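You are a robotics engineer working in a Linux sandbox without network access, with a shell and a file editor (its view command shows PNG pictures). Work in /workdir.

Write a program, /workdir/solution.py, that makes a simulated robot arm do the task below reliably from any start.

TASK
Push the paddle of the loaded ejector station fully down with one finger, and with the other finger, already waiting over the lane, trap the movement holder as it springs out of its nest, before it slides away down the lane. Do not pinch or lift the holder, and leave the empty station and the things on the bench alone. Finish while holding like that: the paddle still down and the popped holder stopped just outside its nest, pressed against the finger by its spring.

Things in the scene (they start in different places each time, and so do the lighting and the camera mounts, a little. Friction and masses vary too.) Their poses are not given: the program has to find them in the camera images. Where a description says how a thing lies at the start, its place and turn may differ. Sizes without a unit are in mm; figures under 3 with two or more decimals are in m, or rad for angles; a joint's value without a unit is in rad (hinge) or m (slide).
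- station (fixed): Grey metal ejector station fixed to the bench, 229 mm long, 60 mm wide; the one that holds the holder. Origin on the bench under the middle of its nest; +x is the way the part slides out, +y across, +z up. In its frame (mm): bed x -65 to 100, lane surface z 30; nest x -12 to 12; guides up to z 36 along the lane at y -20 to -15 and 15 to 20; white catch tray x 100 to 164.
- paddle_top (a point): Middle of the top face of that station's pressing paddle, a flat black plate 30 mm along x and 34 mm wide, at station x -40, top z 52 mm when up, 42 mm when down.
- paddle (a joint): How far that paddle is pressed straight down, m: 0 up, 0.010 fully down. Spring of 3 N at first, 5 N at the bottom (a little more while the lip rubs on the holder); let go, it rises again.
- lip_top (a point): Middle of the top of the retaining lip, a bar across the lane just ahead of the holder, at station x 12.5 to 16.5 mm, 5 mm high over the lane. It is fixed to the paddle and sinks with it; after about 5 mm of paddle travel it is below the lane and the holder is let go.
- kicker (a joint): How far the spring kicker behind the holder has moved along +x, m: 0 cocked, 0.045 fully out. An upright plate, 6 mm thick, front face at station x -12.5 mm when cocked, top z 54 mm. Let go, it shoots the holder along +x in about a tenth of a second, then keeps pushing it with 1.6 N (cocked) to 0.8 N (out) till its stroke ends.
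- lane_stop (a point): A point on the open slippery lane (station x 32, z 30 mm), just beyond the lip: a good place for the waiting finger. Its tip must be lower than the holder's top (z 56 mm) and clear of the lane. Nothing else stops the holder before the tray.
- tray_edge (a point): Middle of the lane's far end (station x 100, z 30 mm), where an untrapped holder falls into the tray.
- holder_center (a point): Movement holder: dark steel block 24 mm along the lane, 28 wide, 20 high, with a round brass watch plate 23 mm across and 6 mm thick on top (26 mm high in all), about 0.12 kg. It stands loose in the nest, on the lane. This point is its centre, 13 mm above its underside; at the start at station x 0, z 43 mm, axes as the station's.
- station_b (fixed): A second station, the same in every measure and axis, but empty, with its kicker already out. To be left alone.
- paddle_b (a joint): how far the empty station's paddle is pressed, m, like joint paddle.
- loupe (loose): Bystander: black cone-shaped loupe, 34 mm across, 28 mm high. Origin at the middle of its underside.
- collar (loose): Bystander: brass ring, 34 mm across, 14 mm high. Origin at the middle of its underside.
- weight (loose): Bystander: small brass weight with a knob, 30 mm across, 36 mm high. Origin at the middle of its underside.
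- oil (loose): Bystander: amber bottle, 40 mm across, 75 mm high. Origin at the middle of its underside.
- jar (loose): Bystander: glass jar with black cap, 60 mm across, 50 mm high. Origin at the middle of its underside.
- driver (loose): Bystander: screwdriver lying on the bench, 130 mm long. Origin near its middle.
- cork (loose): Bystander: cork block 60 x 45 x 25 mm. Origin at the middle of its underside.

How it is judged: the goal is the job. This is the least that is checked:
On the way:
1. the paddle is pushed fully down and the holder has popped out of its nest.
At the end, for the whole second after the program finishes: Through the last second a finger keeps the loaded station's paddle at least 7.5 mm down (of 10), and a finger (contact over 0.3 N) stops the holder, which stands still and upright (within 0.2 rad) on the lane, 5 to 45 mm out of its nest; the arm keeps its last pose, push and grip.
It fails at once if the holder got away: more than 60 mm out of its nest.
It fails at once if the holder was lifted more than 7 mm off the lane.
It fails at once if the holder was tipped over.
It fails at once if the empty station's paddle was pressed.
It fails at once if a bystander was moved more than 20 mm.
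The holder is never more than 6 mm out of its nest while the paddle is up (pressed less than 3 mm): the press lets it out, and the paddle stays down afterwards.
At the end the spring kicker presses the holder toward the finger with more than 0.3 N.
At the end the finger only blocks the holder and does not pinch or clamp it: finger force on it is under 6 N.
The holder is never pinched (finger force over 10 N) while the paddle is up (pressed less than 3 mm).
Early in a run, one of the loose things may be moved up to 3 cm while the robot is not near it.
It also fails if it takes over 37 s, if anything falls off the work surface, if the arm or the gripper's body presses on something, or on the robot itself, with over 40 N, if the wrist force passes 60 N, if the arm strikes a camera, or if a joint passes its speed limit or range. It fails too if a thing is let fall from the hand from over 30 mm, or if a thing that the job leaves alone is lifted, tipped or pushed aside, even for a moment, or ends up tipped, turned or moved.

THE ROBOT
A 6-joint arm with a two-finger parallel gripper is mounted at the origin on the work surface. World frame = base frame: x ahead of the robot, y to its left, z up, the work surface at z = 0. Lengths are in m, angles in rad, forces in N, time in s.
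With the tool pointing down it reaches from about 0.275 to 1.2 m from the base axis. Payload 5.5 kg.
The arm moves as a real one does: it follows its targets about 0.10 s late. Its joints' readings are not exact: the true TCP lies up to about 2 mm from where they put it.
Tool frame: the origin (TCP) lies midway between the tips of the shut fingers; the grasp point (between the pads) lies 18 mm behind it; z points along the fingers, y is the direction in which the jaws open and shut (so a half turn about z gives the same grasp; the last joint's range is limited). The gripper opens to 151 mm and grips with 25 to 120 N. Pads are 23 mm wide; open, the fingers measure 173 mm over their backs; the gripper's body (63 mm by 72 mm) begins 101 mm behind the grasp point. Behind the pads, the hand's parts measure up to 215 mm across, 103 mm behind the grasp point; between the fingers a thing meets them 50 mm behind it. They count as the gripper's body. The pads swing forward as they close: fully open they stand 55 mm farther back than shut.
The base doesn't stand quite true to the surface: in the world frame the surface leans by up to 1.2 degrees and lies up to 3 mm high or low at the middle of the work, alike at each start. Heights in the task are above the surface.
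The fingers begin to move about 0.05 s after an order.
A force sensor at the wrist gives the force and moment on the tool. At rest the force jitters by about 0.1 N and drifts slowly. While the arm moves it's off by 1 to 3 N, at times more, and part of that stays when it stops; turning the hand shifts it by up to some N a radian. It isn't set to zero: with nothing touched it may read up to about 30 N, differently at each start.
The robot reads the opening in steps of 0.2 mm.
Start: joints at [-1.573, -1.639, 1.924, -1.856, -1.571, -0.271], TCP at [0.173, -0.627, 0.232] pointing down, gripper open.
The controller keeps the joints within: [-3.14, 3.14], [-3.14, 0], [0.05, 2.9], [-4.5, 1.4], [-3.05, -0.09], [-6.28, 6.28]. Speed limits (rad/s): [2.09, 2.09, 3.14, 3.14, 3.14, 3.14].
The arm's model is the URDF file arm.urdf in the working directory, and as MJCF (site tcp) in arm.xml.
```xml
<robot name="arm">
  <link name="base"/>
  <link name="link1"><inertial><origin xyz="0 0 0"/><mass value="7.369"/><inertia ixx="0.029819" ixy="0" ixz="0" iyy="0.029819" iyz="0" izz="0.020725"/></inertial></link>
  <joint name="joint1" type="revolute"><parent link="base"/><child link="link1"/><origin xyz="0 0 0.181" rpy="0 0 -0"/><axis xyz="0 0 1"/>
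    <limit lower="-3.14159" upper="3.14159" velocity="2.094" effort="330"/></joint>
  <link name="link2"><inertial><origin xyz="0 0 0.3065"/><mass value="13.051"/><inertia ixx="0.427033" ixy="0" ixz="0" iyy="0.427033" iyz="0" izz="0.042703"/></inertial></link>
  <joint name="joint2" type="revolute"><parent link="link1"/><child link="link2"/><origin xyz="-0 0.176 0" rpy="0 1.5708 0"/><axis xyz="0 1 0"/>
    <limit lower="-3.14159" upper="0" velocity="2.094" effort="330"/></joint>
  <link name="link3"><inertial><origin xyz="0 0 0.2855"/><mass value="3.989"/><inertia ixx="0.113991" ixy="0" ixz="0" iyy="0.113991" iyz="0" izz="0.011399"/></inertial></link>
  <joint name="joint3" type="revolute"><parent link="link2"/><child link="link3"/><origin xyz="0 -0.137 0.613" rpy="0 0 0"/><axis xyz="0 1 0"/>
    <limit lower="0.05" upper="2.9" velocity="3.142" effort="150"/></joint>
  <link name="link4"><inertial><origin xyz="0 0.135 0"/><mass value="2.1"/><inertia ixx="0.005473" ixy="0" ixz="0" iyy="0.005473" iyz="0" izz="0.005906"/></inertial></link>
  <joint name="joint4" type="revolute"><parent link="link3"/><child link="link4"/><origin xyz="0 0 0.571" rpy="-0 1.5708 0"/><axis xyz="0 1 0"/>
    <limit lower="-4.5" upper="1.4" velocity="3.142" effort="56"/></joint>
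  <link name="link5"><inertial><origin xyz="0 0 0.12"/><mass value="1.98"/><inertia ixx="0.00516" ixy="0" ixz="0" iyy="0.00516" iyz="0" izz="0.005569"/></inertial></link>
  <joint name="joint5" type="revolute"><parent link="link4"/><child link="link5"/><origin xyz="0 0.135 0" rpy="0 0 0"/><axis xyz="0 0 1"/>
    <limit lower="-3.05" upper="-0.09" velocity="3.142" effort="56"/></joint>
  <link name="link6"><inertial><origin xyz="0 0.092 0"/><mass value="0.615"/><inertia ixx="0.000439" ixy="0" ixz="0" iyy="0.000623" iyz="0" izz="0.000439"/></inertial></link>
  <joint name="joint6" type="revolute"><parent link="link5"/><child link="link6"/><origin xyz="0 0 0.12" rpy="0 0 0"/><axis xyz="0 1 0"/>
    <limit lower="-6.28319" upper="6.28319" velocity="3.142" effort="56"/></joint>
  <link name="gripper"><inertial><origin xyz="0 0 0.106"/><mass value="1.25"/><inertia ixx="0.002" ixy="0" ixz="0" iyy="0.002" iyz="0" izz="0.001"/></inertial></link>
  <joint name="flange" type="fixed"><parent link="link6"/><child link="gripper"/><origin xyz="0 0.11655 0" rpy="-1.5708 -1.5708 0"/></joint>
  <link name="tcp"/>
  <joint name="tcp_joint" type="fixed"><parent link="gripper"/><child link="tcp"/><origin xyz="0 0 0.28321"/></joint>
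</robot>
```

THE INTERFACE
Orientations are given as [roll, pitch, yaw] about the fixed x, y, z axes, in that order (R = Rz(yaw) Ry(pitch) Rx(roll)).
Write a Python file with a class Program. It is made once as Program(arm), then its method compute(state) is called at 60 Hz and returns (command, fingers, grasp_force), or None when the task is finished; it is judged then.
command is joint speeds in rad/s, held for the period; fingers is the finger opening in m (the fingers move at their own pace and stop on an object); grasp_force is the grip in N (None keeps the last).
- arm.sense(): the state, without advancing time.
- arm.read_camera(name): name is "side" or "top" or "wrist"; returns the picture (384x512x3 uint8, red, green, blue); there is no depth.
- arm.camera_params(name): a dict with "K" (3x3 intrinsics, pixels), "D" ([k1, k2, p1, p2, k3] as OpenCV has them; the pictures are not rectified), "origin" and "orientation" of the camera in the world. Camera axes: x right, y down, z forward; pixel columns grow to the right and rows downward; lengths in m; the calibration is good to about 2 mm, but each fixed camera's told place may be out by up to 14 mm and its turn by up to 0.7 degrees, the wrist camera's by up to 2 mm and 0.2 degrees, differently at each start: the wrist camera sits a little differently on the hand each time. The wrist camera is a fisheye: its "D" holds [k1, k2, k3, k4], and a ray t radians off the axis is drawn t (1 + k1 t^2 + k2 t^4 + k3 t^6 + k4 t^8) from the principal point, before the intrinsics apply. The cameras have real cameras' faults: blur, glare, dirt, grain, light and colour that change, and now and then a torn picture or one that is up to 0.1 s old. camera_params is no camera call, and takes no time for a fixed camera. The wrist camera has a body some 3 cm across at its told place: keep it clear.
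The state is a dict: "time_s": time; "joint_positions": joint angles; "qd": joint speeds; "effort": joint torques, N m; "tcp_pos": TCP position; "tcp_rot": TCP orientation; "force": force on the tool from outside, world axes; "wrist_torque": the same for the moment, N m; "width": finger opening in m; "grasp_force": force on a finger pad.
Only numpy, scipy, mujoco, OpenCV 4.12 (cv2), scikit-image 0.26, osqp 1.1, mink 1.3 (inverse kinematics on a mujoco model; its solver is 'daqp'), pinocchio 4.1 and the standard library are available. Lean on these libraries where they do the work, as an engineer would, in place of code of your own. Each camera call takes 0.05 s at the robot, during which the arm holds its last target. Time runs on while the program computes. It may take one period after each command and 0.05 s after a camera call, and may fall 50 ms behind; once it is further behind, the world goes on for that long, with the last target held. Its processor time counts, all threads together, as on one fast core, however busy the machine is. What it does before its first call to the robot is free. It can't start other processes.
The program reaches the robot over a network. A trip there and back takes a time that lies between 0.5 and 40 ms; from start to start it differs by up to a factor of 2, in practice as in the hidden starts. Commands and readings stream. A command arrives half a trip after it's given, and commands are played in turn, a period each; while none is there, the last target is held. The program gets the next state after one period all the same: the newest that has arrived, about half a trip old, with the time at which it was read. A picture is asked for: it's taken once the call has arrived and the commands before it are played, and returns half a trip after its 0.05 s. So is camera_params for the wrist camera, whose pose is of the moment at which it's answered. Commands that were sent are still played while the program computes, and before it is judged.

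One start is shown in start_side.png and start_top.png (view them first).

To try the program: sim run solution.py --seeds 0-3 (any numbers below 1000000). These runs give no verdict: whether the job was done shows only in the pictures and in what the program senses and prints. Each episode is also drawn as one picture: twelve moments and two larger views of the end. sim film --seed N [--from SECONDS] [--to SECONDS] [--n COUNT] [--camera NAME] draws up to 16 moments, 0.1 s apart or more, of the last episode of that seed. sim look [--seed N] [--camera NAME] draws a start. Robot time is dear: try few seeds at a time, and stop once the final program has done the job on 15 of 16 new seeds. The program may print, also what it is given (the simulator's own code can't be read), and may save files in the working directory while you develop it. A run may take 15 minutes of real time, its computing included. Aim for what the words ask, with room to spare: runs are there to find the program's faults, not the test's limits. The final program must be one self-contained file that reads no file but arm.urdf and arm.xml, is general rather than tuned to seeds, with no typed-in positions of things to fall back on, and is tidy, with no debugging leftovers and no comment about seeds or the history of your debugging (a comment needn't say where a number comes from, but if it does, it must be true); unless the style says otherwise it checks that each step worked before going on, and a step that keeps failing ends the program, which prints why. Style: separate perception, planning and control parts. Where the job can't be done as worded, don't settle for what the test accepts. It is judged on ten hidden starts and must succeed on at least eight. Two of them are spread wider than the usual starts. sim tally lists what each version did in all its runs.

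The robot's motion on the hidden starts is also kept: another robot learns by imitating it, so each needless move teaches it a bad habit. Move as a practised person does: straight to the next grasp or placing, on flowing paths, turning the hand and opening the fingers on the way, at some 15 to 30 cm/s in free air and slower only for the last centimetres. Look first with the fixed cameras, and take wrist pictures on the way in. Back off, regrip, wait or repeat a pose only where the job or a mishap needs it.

View /workdir/start_side.png

View /workdir/start_top.png

```bash
cd /workdir; ls -la; cat arm.xml; sim --help; nproc
```

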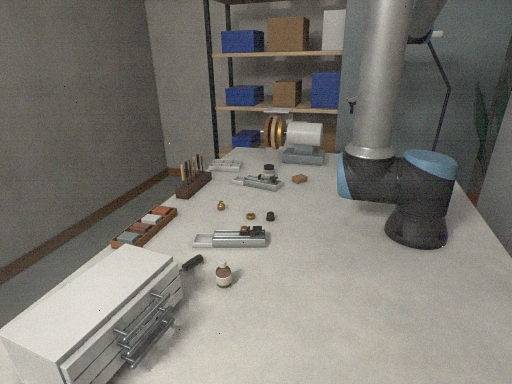

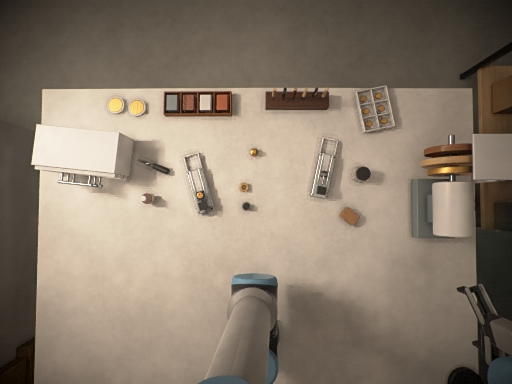

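```text
total 584
drwxr-xr-x  3 agent agent   4096 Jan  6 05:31 .
drwxr-xr-x 23 root  root    4096 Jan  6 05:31 ..
-rw-r--r--  1 agent agent   2863 Jan  1  1970 arm.urdf
-rw-r--r--  1 agent agent   1917 Jan  1  1970 arm.xml
drwxr-xr-x  2 agent agent   4096 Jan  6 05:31 pics
-rw-r--r--  1 agent agent 357389 Jan  1  1970 start_side.png
-rw-r--r--  1 agent agent 214095 Jan  1  1970 start_top.png
<mujoco model="arm">
  <compiler angle="radian" eulerseq="XYZ"/>
  <worldbody>
    <body name="link1" pos="0 0 0.181" euler="0 0 -0">
      <joint name="joint1" axis="0 0 1" range="-3.14159 3.14159" armature="7.42"/>
      <inertial pos="0 0 0" mass="7.369" fullinertia="0.029819 0.029819 0.020725 0 0 0"/>
      <body name="link2" pos="-0 0.176 0" euler="0 1.5708 0">
        <joint name="joint2" axis="0 1 0" range="-3.14159 0" armature="7.43"/>
        <inertial pos="0 0 0.3065" mass="13.051" fullinertia="0.427033 0.427033 0.042703 0 0 0"/>
        <body name="link3" pos="0 -0.137 0.613" euler="0 0 0">
          <joint name="joint3" axis="0 1 0" range="0.05 2.9" armature="2.79"/>
          <inertial pos="0 0 0.2855" mass="3.989" fullinertia="0.113991 0.113991 0.011399 0 0 0"/>
          <body name="link4" pos="0 0 0.571" euler="-0 1.5708 0">
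            <joint name="joint4" axis="0 1 0" range="-4.5 1.4" armature="0.85"/>
            <inertial pos="0 0.135 0" mass="2.1" fullinertia="0.005473 0.005473 0.005906 0 0 0"/>
            <body name="link5" pos="0 0.135 0" euler="0 0 0">
              <joint name="joint5" axis="0 0 1" range="-3.05 -0.09" armature="0.842"/>
              <inertial pos="0 0 0.12" mass="1.98" fullinertia="0.00516 0.00516 0.005569 0 0 0"/>
              <body name="link6" pos="0 0 0.12" euler="0 0 0">
                <joint name="joint6" axis="0 1 0" range="-6.28319 6.28319" armature="0.833"/>
                <inertial pos="0 0.092 0" mass="0.615" fullinertia="0.000439 0.000623 0.000439 0 0 0"/>
                <body name="gripper" pos="0 0.11655 0" euler="-1.5708 -1.5708 0">
                  <inertial pos="0 0 0.106" mass="1.25" diaginertia="0.002 0.002 0.001"/>
                  <site name="tcp" pos="0 0 0.28321"/>
                </body>
              </body>
            </body>
          </body>
        </body>
      </body>
    </body>
  </worldbody>
</mujoco>usage: sim [-h] {run,look,film,tally} ...

positional arguments:
  {run,look,film,tally}

options:
  -h, --help            show this help message and exit
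4
```

```bash
cd /workdir; for c in run look film tally; do sim $c --help; done; ls pics; python -c "
import cv2
im=cv2.imread('start_top.png'); cv2.imwrite('/tmp/a.png',cv2.resize(im[120:240,130:390],None,fx=5,fy=5,interpolation=cv2.INTER_CUBIC))"; sim look --seed 1 --camera wrist
```

View /tmp/a.png

```text
usage: sim run [-h] [--seeds SEEDS] [--film] program

positional arguments:
  program

options:
  -h, --help     show this help message and exit
  --seeds SEEDS
  --film
usage: sim look [-h] [--seed SEED] [--camera CAMERA]

options:
  -h, --help       show this help message and exit
  --seed SEED
  --camera CAMERA
usage: sim film [-h] [--seed SEED] [--from START] [--to STOP] [--n N]
                [--camera CAMERA]

options:
  -h, --help       show this help message and exit
  --seed SEED
  --from START
  --to STOP
  --n N
  --camera CAMERA
usage: sim tally [-h] [program]

positional arguments:
  program

options:
  -h, --help  show this help message and exit
picture: /workdir/pics/look_1.png
```

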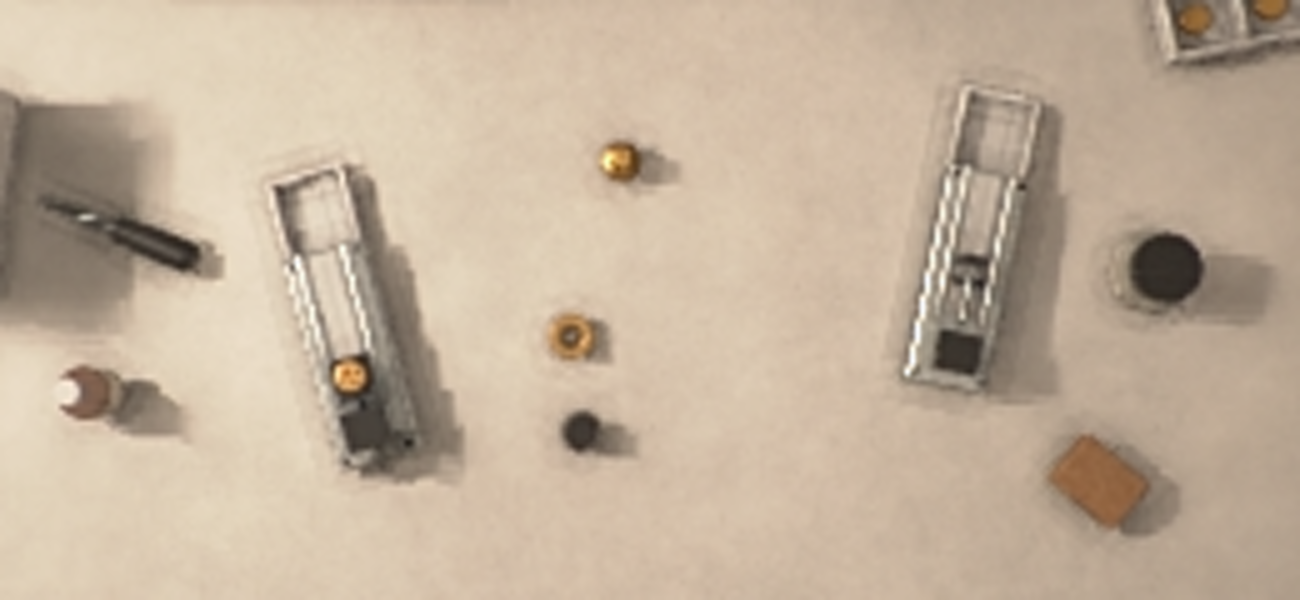

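```bash
cd /workdir; cp pics/look_1.png /tmp/w1.png; for s in 1 2 3 4 5 6 7 8; do sim look --seed $s --camera top >/dev/null; cp pics/look_$s.png /tmp/t$s.png; done; python -c "
import cv2,numpy as np
ims=[cv2.imread(f'/tmp/t{s}.png') for s in range(1,9)]
print(ims[0].shape)
cv2.imwrite('/tmp/a.png',np.vstack([np.hstack(ims[i:i+3]) for i in (0,3)]))"
```

View /tmp/a.png

View /tmp/w1.png

```text
(384, 512, 3)
```

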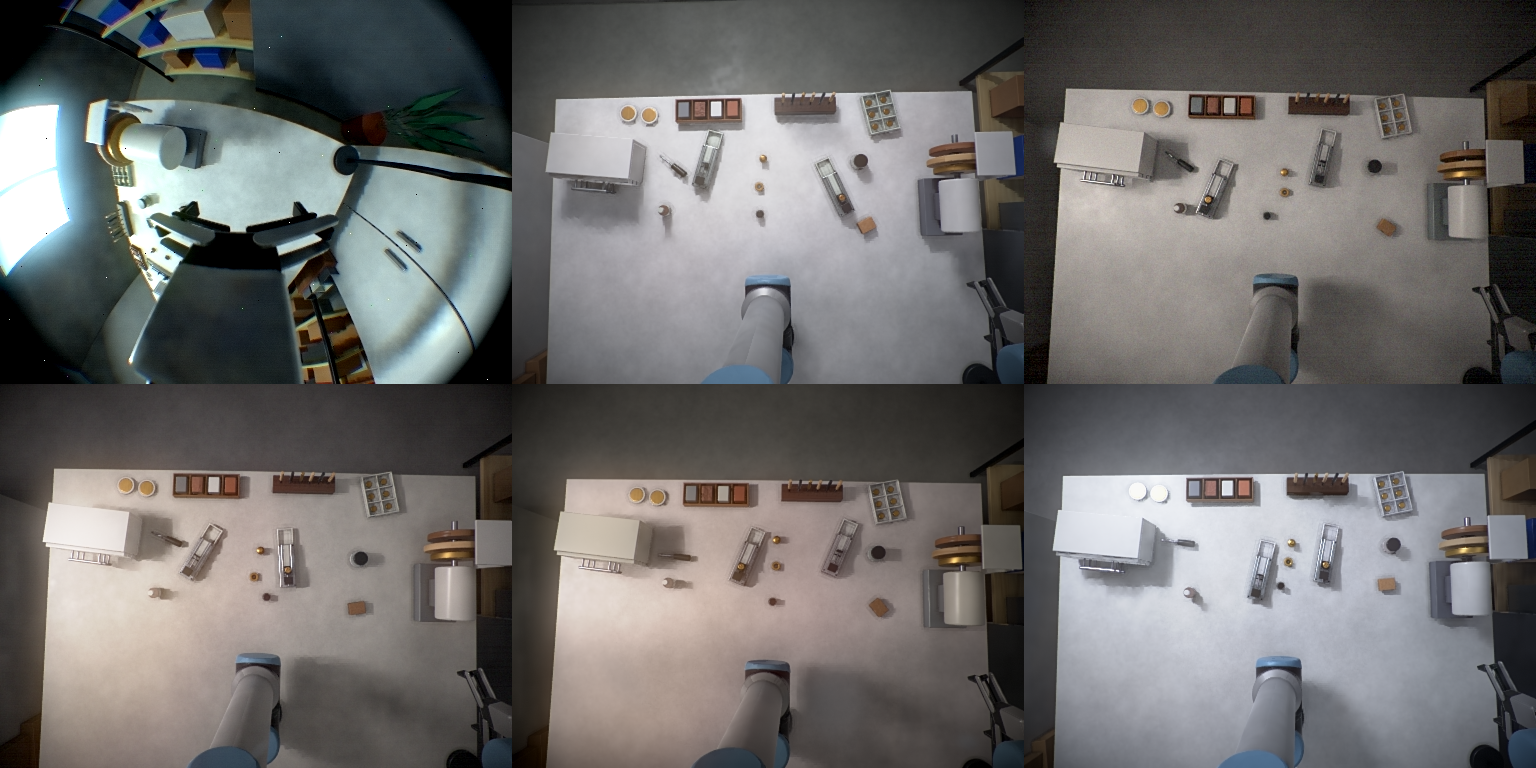

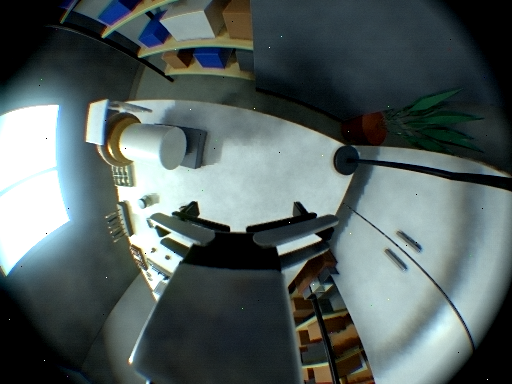

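```bash
cd /workdir; ls pics; mkdir -p dev/data; cat > dev/probe.py <<'E'
import numpy as np, pickle, time, os
class Program:
    def __init__(s, arm): s.arm=arm
    def compute(s, st):
        a=s.arm; d={'st':st}
        for n in ('top','side','wrist'):
            t0=a.sense()['time_s']; im=a.read_camera(n); t1=a.sense()['time_s']; p=a.camera_params(n); t2=a.sense()['time_s']
            d[n]=(im,p); print(n,t0,t1,t2,{k:np.round(v,4).tolist() for k,v in p.items()})
        print(st)
        pickle.dump(d,open('dev/data/probe_%d.pkl'%len(os.listdir('dev/data')),'wb'))
        return None
E
sim run dev/probe.py --seeds 2-3; ls dev/data pics
```

```text
look_1.png
look_2.png
look_3.png
look_4.png
look_5.png
look_6.png
look_7.png
look_8.png
look_9.png
seed 2: ran (1.61 s)
  peaks (forces smoothed over 0.04 s; joint_speed as a share of its limit): {'wrist_N': 0.03, 'joint_speed': 0.0}
  printed:
    top 0.0 0.075 0.075 {'K': [[313.264, 0.0, 255.836], [0.0, 312.904, 190.708], [0.0, 0.0, 1.0]], 'D': [-0.0539, 0.0591, -0.0008, 0.0007, -0.0192], 'origin': [0.4971, 0.0101, 1.2332], 'orientation': [-3.0872, -0.0188, -1.5571]}
    side 0.075 0.1667 0.1667 {'K': [[314.832, 0.0, 253.036], [0.0, 314.448, 193.508], [0.0, 0.0, 1.0]], 'D': [-0.0525, 0.0642, 0.0005, 0.0004, -0.0226], 'origin': [0.2403, 1.0004, 0.5784], 'orientation': [-2.0274, -0.0149, -2.8147]}
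    wrist 0.1667 0.25 0.2917 {'K': [[122.0, 0.0, 256.3], [0.0, 121.76, 189.62], [0.0, 0.0, 1.0]], 'D': [0.1013, -0.0175, 0.0, 0.0], 'origin': [0.1789, -0.7146, 0.4546], 'orientation': [2.8158, 0.0001, -2.8736]}
    {'time_s': 0.0, 'joint_positions': array([-1.57295582, -1.63868553,  1.924224  , -1.85629358, -1.57082367,
           -0.27096223]), 'qd': array([-0.00051744, -0.00056709,  0.00091778,  0.00014598,  0.00064444,
           -0.00066381]), 'effort': array([ 6.25227376e-01, -4.00123919e+01, -4.72785510e+01, -4.54681620e+00,
            5.54989004e-02, -5.23000619e-03]), 'tcp_pos': array([ 0.17263622, -0.62665394,  0.23198501]), 'tcp_rot': array([ 3.14157734e+00,  4.70352046e-05, -1.30199358e+00]), 'force': array([ -0.56483365,  -5.2743658 , -20.87059716]), 'wrist_torque': array([ 0.09510829, -0.31794022,  0.07961705]), 'grasp_force': 0.0, 'width': 0.150832}
seed 3: ran (1.58 s)
  peaks (forces smoothed over 0.04 s; joint_speed as a share of its limit): {'wrist_N': 0.03, 'joint_speed': 0.0}
  printed:
    top 0.0 0.0667 0.0667 {'K': [[313.264, 0.0, 255.836], [0.0, 312.904, 190.708], [0.0, 0.0, 1.0]], 'D': [-0.0539, 0.0591, -0.0008, 0.0007, -0.0192], 'origin': [0.5092, -0.0062, 1.2321], 'orientation': [-3.1205, 0.0097, -1.5472]}
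    side 0.0667 0.15 0.15 {'K': [[314.832, 0.0, 253.036], [0.0, 314.448, 193.508], [0.0, 0.0, 1.0]], 'D': [-0.0525, 0.0642, 0.0005, 0.0004, -0.0226], 'origin': [0.2208, 1.0097, 0.5448], 'orientation': [-1.975, -0.0265, -2.8286]}
    wrist 0.15 0.2333 0.2667 {'K': [[122.0, 0.0, 256.3], [0.0, 121.76, 189.62], [0.0, 0.0, 1.0]], 'D': [0.1013, -0.0175, 0.0, 0.0], 'origin': [0.1789, -0.7146, 0.4546], 'orientation': [2.8158, 0.0001, -2.8736]}
    {'time_s': 0.0, 'joint_positions': array([-1.57298399, -1.63869076,  1.92419499, -1.85629688, -1.57075298,
           -0.27100084]), 'qd': array([-0.00068086,  0.00037333,  0.00039535,  0.00034351, -0.00015286,
           -0.00043078]), 'effort': array([ 6.19099418e-01, -4.00232351e+01, -4.72802005e+01, -4.53860206e+00,
            5.89538977e-02, -1.00595335e-03]), 'tcp_pos': array([ 0.17264679, -0.62667618,  0.23200805]), 'tcp_rot': array([-3.14154990e+00, -8.05363304e-06, -1.30198315e+00]), 'force': array([ 6.85326632, -0.01374183,  0.66699121]), 'wrist_torque': array([-0.01561864, -0.08632878,  0.06409468]), 'grasp_force': 0.0, 'width': 0.150832}
2 run
dev/data:
probe_0.pkl
probe_1.pkl

pics:
look_1.png
look_2.png
look_3.png
look_4.png
look_5.png
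look_6.png
look_7.png
look_8.png
look_9.png
```

```bash
cd /workdir; for s in $(seq 1 8); do cp pics/look_$((s+1)).png dev/data/top_$s.png; done; for s in $(seq 9 30); do f=$(sim look --seed $s --camera top | awk '{print $2}'); mv $f dev/data/top_$s.png; done
cat > dev/o.py <<'E'
import cv2,numpy as np,pickle
from scipy.spatial.transform import Rotation as R
p=pickle.load(open('dev/data/probe_1.pkl','rb'))['top'][1]
def ortho(im,p,res=.002):
    xs=np.arange(.9,.42,-res); ys=np.arange(.45,-.45,-res)
    X,Y=np.meshgrid(xs,ys,indexing='ij'); P=np.stack([X,Y,X*0+.04],-1).reshape(-1,3)
    Pc=(P-p['origin'])@R.from_euler('xyz',p['orientation']).as_matrix()
    uv=cv2.projectPoints(Pc,np.zeros(3),np.zeros(3),np.array(p['K']),np.array(p['D']))[0].reshape(*X.shape,2).astype('f4')
    return cv2.remap(im,uv,None,cv2.INTER_CUBIC)
o=[ortho(cv2.imread(f'dev/data/top_{s}.png'),p) for s in range(1,31)]
cv2.imwrite('/tmp/a.png',np.vstack([np.hstack(o[i:i+4]) for i in range(0,16,4)]))
cv2.imwrite('/tmp/b.png',np.vstack([np.hstack(o[i:i+4]) for i in range(14,30,4)]))
E
python dev/o.py
```

View /tmp/a.png

View /tmp/b.png

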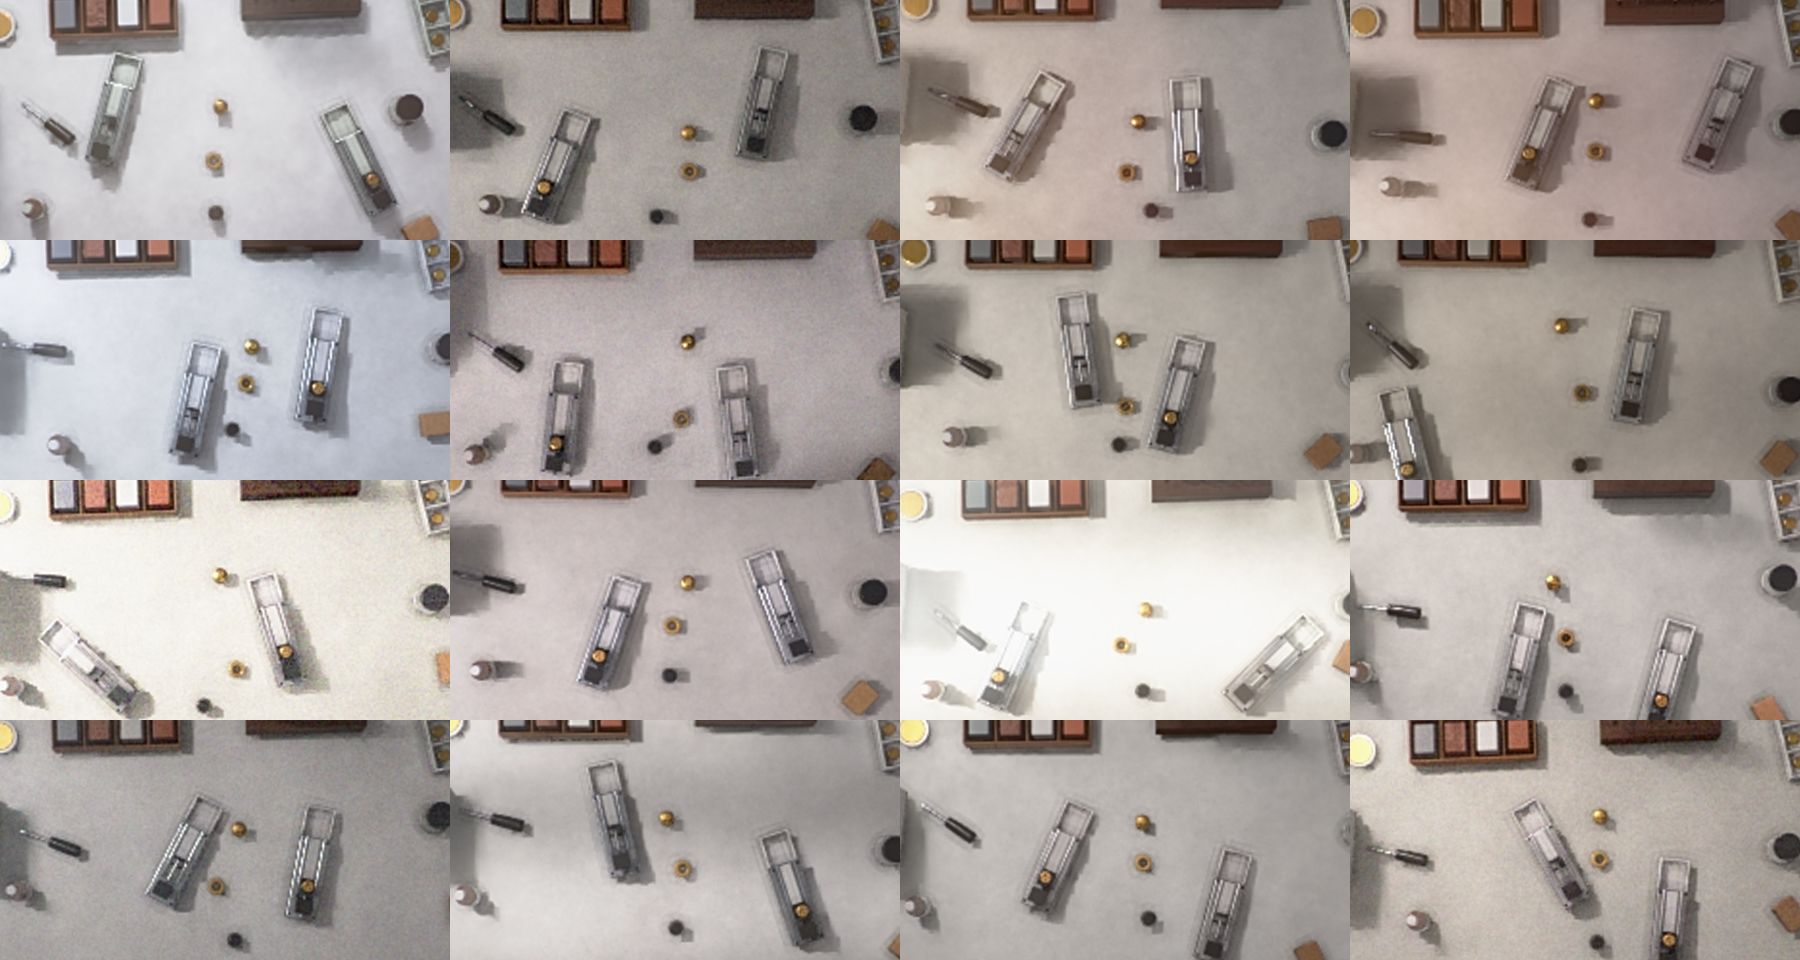

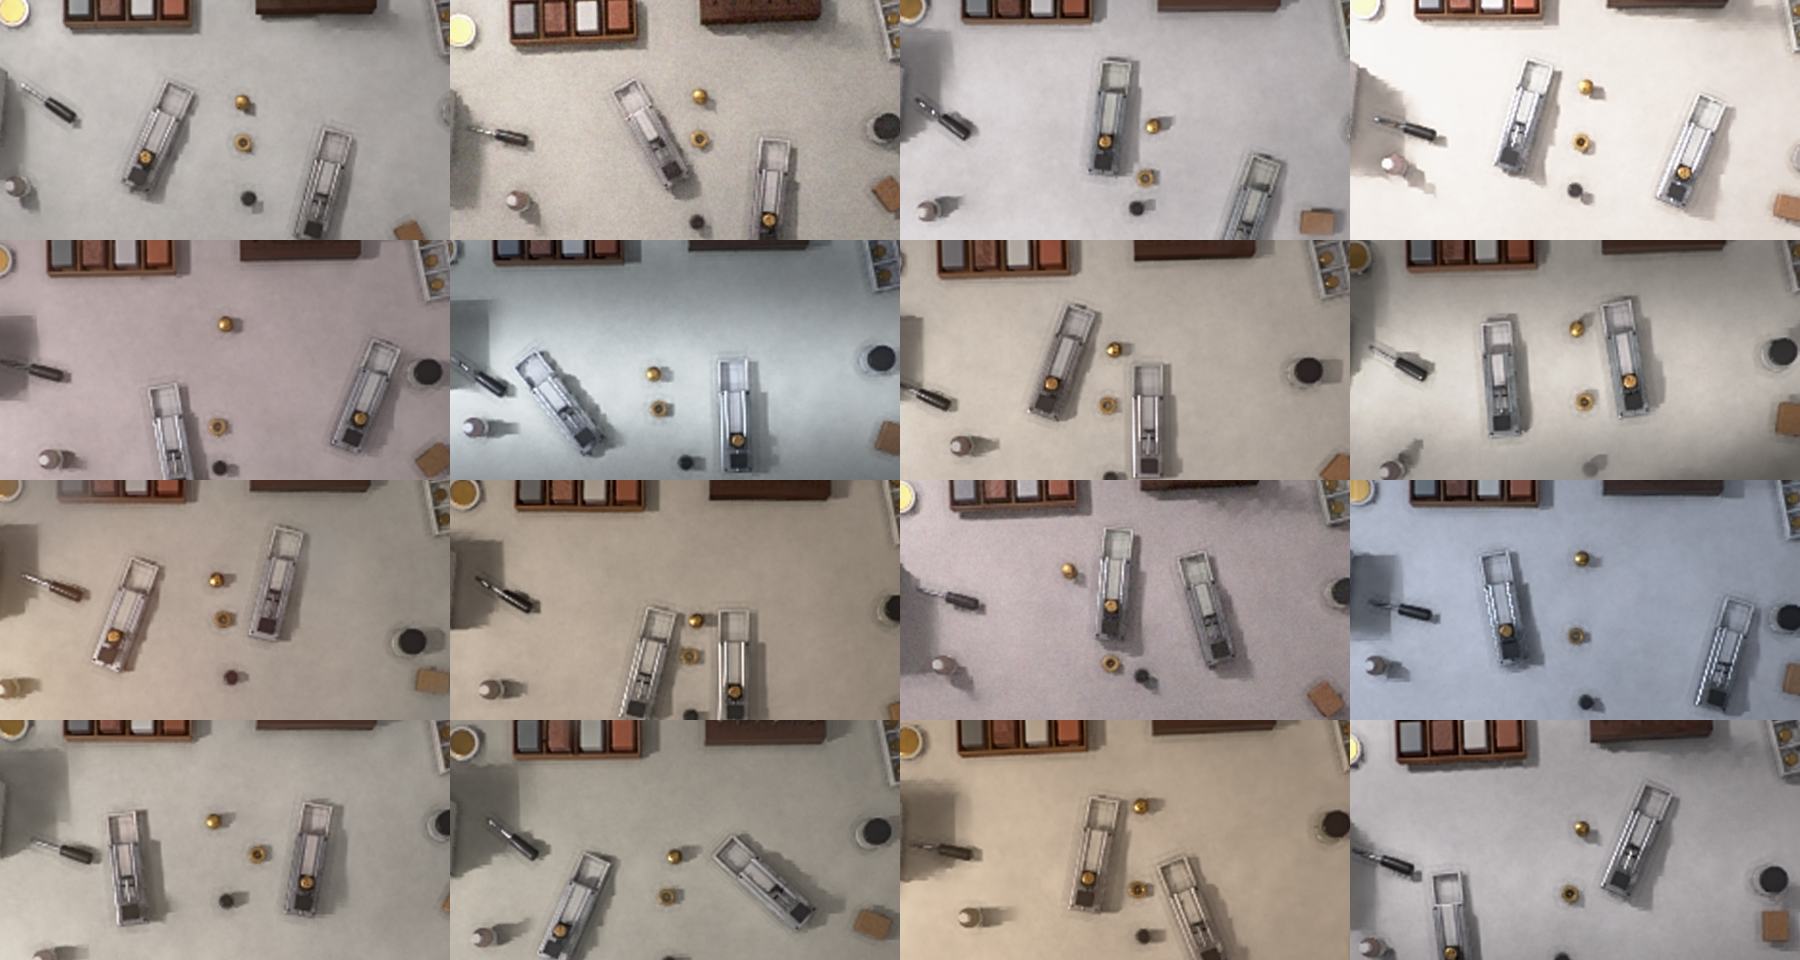

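```bash
cd /workdir; cat > dev/coarse.py <<'E'
import cv2,numpy as np
from scipy.spatial.transform import Rotation
from scipy import ndimage
def rot(rpy): return Rotation.from_euler('xyz',rpy).as_matrix()
class Camera:
    def __init__(s,p,fisheye=False):
        s.K=np.array(p['K'],float); s.D=np.array(p['D'],float); s.o=np.array(p['origin'],float); s.R=rot(p['orientation']); s.fisheye=fisheye
    def project(s,P):
        c=(P-s.o)@s.R
        if s.fisheye:
            r=np.hypot(c[...,0],c[...,1])+1e-12; t=np.arctan2(r,c[...,2])
            xy=c[...,:2]*(t*np.polyval([*s.D[::-1],1],t*t)/r)[...,None]
        else:
            x,y=c[...,0]/c[...,2],c[...,1]/c[...,2]; k1,k2,p1,p2,k3=s.D; r2=x*x+y*y
            g=1+r2*(k1+r2*(k2+r2*k3))
            xy=np.stack([x*g+2*p1*x*y+p2*(r2+2*x*x),y*g+p1*(r2+2*y*y)+2*p2*x*y],-1)
        return xy*s.K[[0,1],[0,1]]+s.K[:2,2]
def sample(im,uv): return cv2.remap(im,uv.astype('f4'),None,cv2.INTER_LINEAR,borderMode=cv2.BORDER_REPLICATE)
# x0,x1,half width,z,shade
PARTS=[(-65,100,30,28,.6),(100,164,30,15,.85),(16,100,15,30,1.),(-25,16,16,45,.35),(-55,-25,17,52,.15)]
def template():
    x,y=np.meshgrid(np.arange(-78,176,3.),np.arange(-42,43,3.),indexing='ij')
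    z=np.zeros_like(x)+20; s=np.ones_like(x)*.9
    for x0,x1,w,h,v in PARTS:
        m=(x>=x0)&(x<=x1)&(abs(y)<=w); z[m]=h; s[m]=v
    m=np.hypot(x,y)<11.5; z[m]=56; s[m]=.7
    return np.stack([x,y,cv2.GaussianBlur(z,(0,0),1.5)],-1)/1000,cv2.GaussianBlur(s,(0,0),.8)
def bandpass(a): return a-cv2.GaussianBlur(a,(0,0),6)
def ncc(a,b):
    a=a-a.mean(); b=b-b.mean(); return float((a*b).sum()/np.sqrt((a*a).sum()*(b*b).sum()+1e-12))
def find(im,cam):
    f=im.astype('f4'); gray=f.mean(2)
    yellow=(f[...,0]*.6+f[...,1]*.4-f[...,2])/(cv2.GaussianBlur(gray,(0,0),8)+20)
    xs,ys=np.arange(.25,1.0,.003),np.arange(-.6,.6,.003)
    X,Y=np.meshgrid(xs,ys,indexing='ij')
    o=sample(yellow,cam.project(np.stack([X,Y,X*0+.056],-1)))
    blob=cv2.GaussianBlur(o,(0,0),2)-cv2.GaussianBlur(o,(0,0),5)
    pk=np.argwhere((blob==cv2.dilate(blob,np.ones((9,9))))&(blob>.015))
    pk=sorted(pk,key=lambda p:-blob[tuple(p)])[:25]
    P,T=template(); T=bandpass(T)
    def score(x,y,a):
        v=sample(gray,cam.project(P@rot([0,0,a]).T+[x,y,0]))
        gy=cv2.Sobel(v,-1,1,0); gx=cv2.Sobel(v,-1,0,1)
        m=np.s_[33:58,3:-3]
        along=((gy[m].mean(0)**2).mean())/((gy[m]**2+gx[m]**2).mean()+50)
        return ncc(bandpass(v),T),along
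    res=[]
    for i,j in pk:
        sc=[(sum(score(xs[i],ys[j],a)),a) for a in np.radians(np.arange(-180,180,6))]
        s,a=max(sc); 
        s,a=max((sum(score(xs[i],ys[j],b)),b) for b in a+np.radians(np.arange(-4,4.1,1)))
        res.append((s,xs[i],ys[j],a,blob[i,j],*score(xs[i],ys[j],a)))
    return sorted(res,reverse=True)
if __name__=='__main__':
    import pickle,time
    cam=Camera(pickle.load(open('dev/data/probe_1.pkl','rb'))['top'][1])
    np.set_printoptions(precision=2,suppress=True,linewidth=200)
    for s in range(1,31):
        t=time.time(); r=find(cv2.imread(f'dev/data/top_{s}.png')[...,::-1],cam)
        print(s,np.array(r[0]),np.array(r[1]),len(r),round(time.time()-t,2))
E
python dev/coarse.py
```

```text
1 [ 1.58  0.54 -0.29  0.44  0.18  0.66  0.92] [ 1.11  0.94 -0.26 -1.54  0.08  0.13  0.98] 25 0.67
2 [ 1.26  0.53  0.26 -0.38  0.29  0.44  0.83] [ 0.98  0.84  0.18 -1.62  0.08  0.29  0.69] 25 0.77
3 [ 0.99  0.95 -0.3  -1.54  0.14  0.11  0.88] [ 0.99  0.58 -0.13  0.07  0.21  0.14  0.85] 25 0.47
4 [ 1.35  0.59  0.09 -0.38  0.19  0.49  0.85] [ 1.04  0.92 -0.28 -1.54  0.14  0.2   0.83] 25 0.47
5 [ 1.18  0.6  -0.18 -0.17  0.23  0.35  0.83] [1.04 0.85 0.22 1.61 0.04 0.22 0.82] 25 0.47
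6 [ 1.27  0.49  0.24 -0.12  0.24  0.55  0.72] [ 1.01  0.84  0.19 -1.64  0.09  0.36  0.64] 25 0.47
7 [ 1.33  0.54 -0.09 -0.26  0.25  0.52  0.81] [ 1.1   0.84  0.29 -0.02  0.06  0.31  0.8 ] 25 0.46
8 [ 1.12  0.85  0.33 -0.02  0.07  0.31  0.81] [1.   0.44 0.33 0.24 0.21 0.17 0.83] 25 0.57
9 [ 1.38  0.56 -0.12  0.28  0.21  0.61  0.77] [ 1.    0.94 -0.25 -1.52  0.12  0.16  0.84] 25 0.73
10 [ 1.32  0.55  0.15 -0.35  0.3   0.54  0.78] [0.9  0.87 0.22 1.59 0.07 0.18 0.73] 25 0.66
11 [ 1.23  0.51  0.25 -0.42  0.16  0.46  0.77] [1.1  0.83 0.2  1.62 0.04 0.25 0.85] 25 0.51
12 [ 1.19  0.46 -0.17 -0.28  0.25  0.33  0.86] [1.   0.84 0.22 1.61 0.08 0.27 0.73] 25 0.5
13 [ 1.15  0.89 -0.09 -1.52  0.07  0.25  0.89] [ 1.01  0.57 -0.16 -0.19  0.24  0.22  0.8 ] 25 0.68
14 [ 1.55  0.52 -0.25  0.31  0.25  0.63  0.92] [ 0.99  0.96 -0.27 -1.55  0.08  0.1   0.89] 25 0.53
15 [ 1.11  0.59  0.16 -0.44  0.25  0.34  0.77] [ 0.99  0.95 -0.29 -1.55  0.08  0.1   0.9 ] 25 0.45
16 [ 1.26  0.46 -0.19 -0.12  0.28  0.46  0.79] [0.92 0.82 0.2  1.66 0.09 0.18 0.74] 25 0.46
17 [ 1.38  0.62  0.04 -0.14  0.26  0.63  0.75] [ 0.91  0.86  0.31 -0.05  0.07  0.18  0.73] 25 0.49
18 [ 1.29  0.55 -0.22 -0.4   0.24  0.42  0.87] [0.95 0.87 0.19 1.61 0.06 0.24 0.71] 25 0.47
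19 [ 1.28  0.54 -0.26 -0.38  0.24  0.45  0.83] [ 0.86  0.83  0.19 -1.78  0.06  0.37  0.48] 25 0.52
20 [ 1.16  0.5  -0.12  0.03  0.23  0.29  0.87] [ 0.98  0.85  0.19 -1.68  0.07  0.39  0.59] 25 0.52
21 [ 1.42  0.61  0.15 -0.35  0.26  0.63  0.8 ] [0.93 0.83 0.24 1.66 0.06 0.21 0.72] 25 0.57
22 [ 1.48  0.62 -0.11  0.16  0.3   0.64  0.84] [ 1.05  0.84  0.32 -0.02  0.08  0.35  0.7 ] 25 0.56
23 [ 1.12  0.28  0.05 -1.61  0.04  0.28  0.83] [ 1.03  0.86  0.17 -1.66  0.05  0.35  0.69] 25 0.48
24 [ 1.09  0.48 -0.12  0.    0.21  0.14  0.96] [ 0.88  0.93 -0.3  -1.55  0.17  0.06  0.82] 25 0.5
25 [ 1.15  0.65  0.03 -0.09  0.26  0.35  0.8 ] [0.96 0.85 0.22 1.64 0.07 0.18 0.78] 25 0.52
26 [1.05 0.6  0.14 0.17 0.23 0.29 0.76] [ 0.96  0.85  0.17 -1.64  0.08  0.28  0.68] 25 0.53
27 [ 1.41  0.57 -0.16 -0.17  0.26  0.59  0.82] [ 0.95  0.86  0.31 -3.11  0.08  0.13  0.81] 25 0.52
28 [ 0.99  0.92 -0.28 -1.52  0.15  0.15  0.84] [ 0.95  0.48  0.23 -0.44  0.22  0.29  0.66] 25 0.52
29 [ 1.26  0.58  0.08 -0.19  0.21  0.45  0.82] [0.84 0.83 0.3  0.09 0.06 0.22 0.62] 25 0.5
30 [1.31 0.44 0.25 0.12 0.23 0.49 0.82] [ 0.98  0.94 -0.26 -1.52  0.08  0.12  0.86] 25 0.49
```

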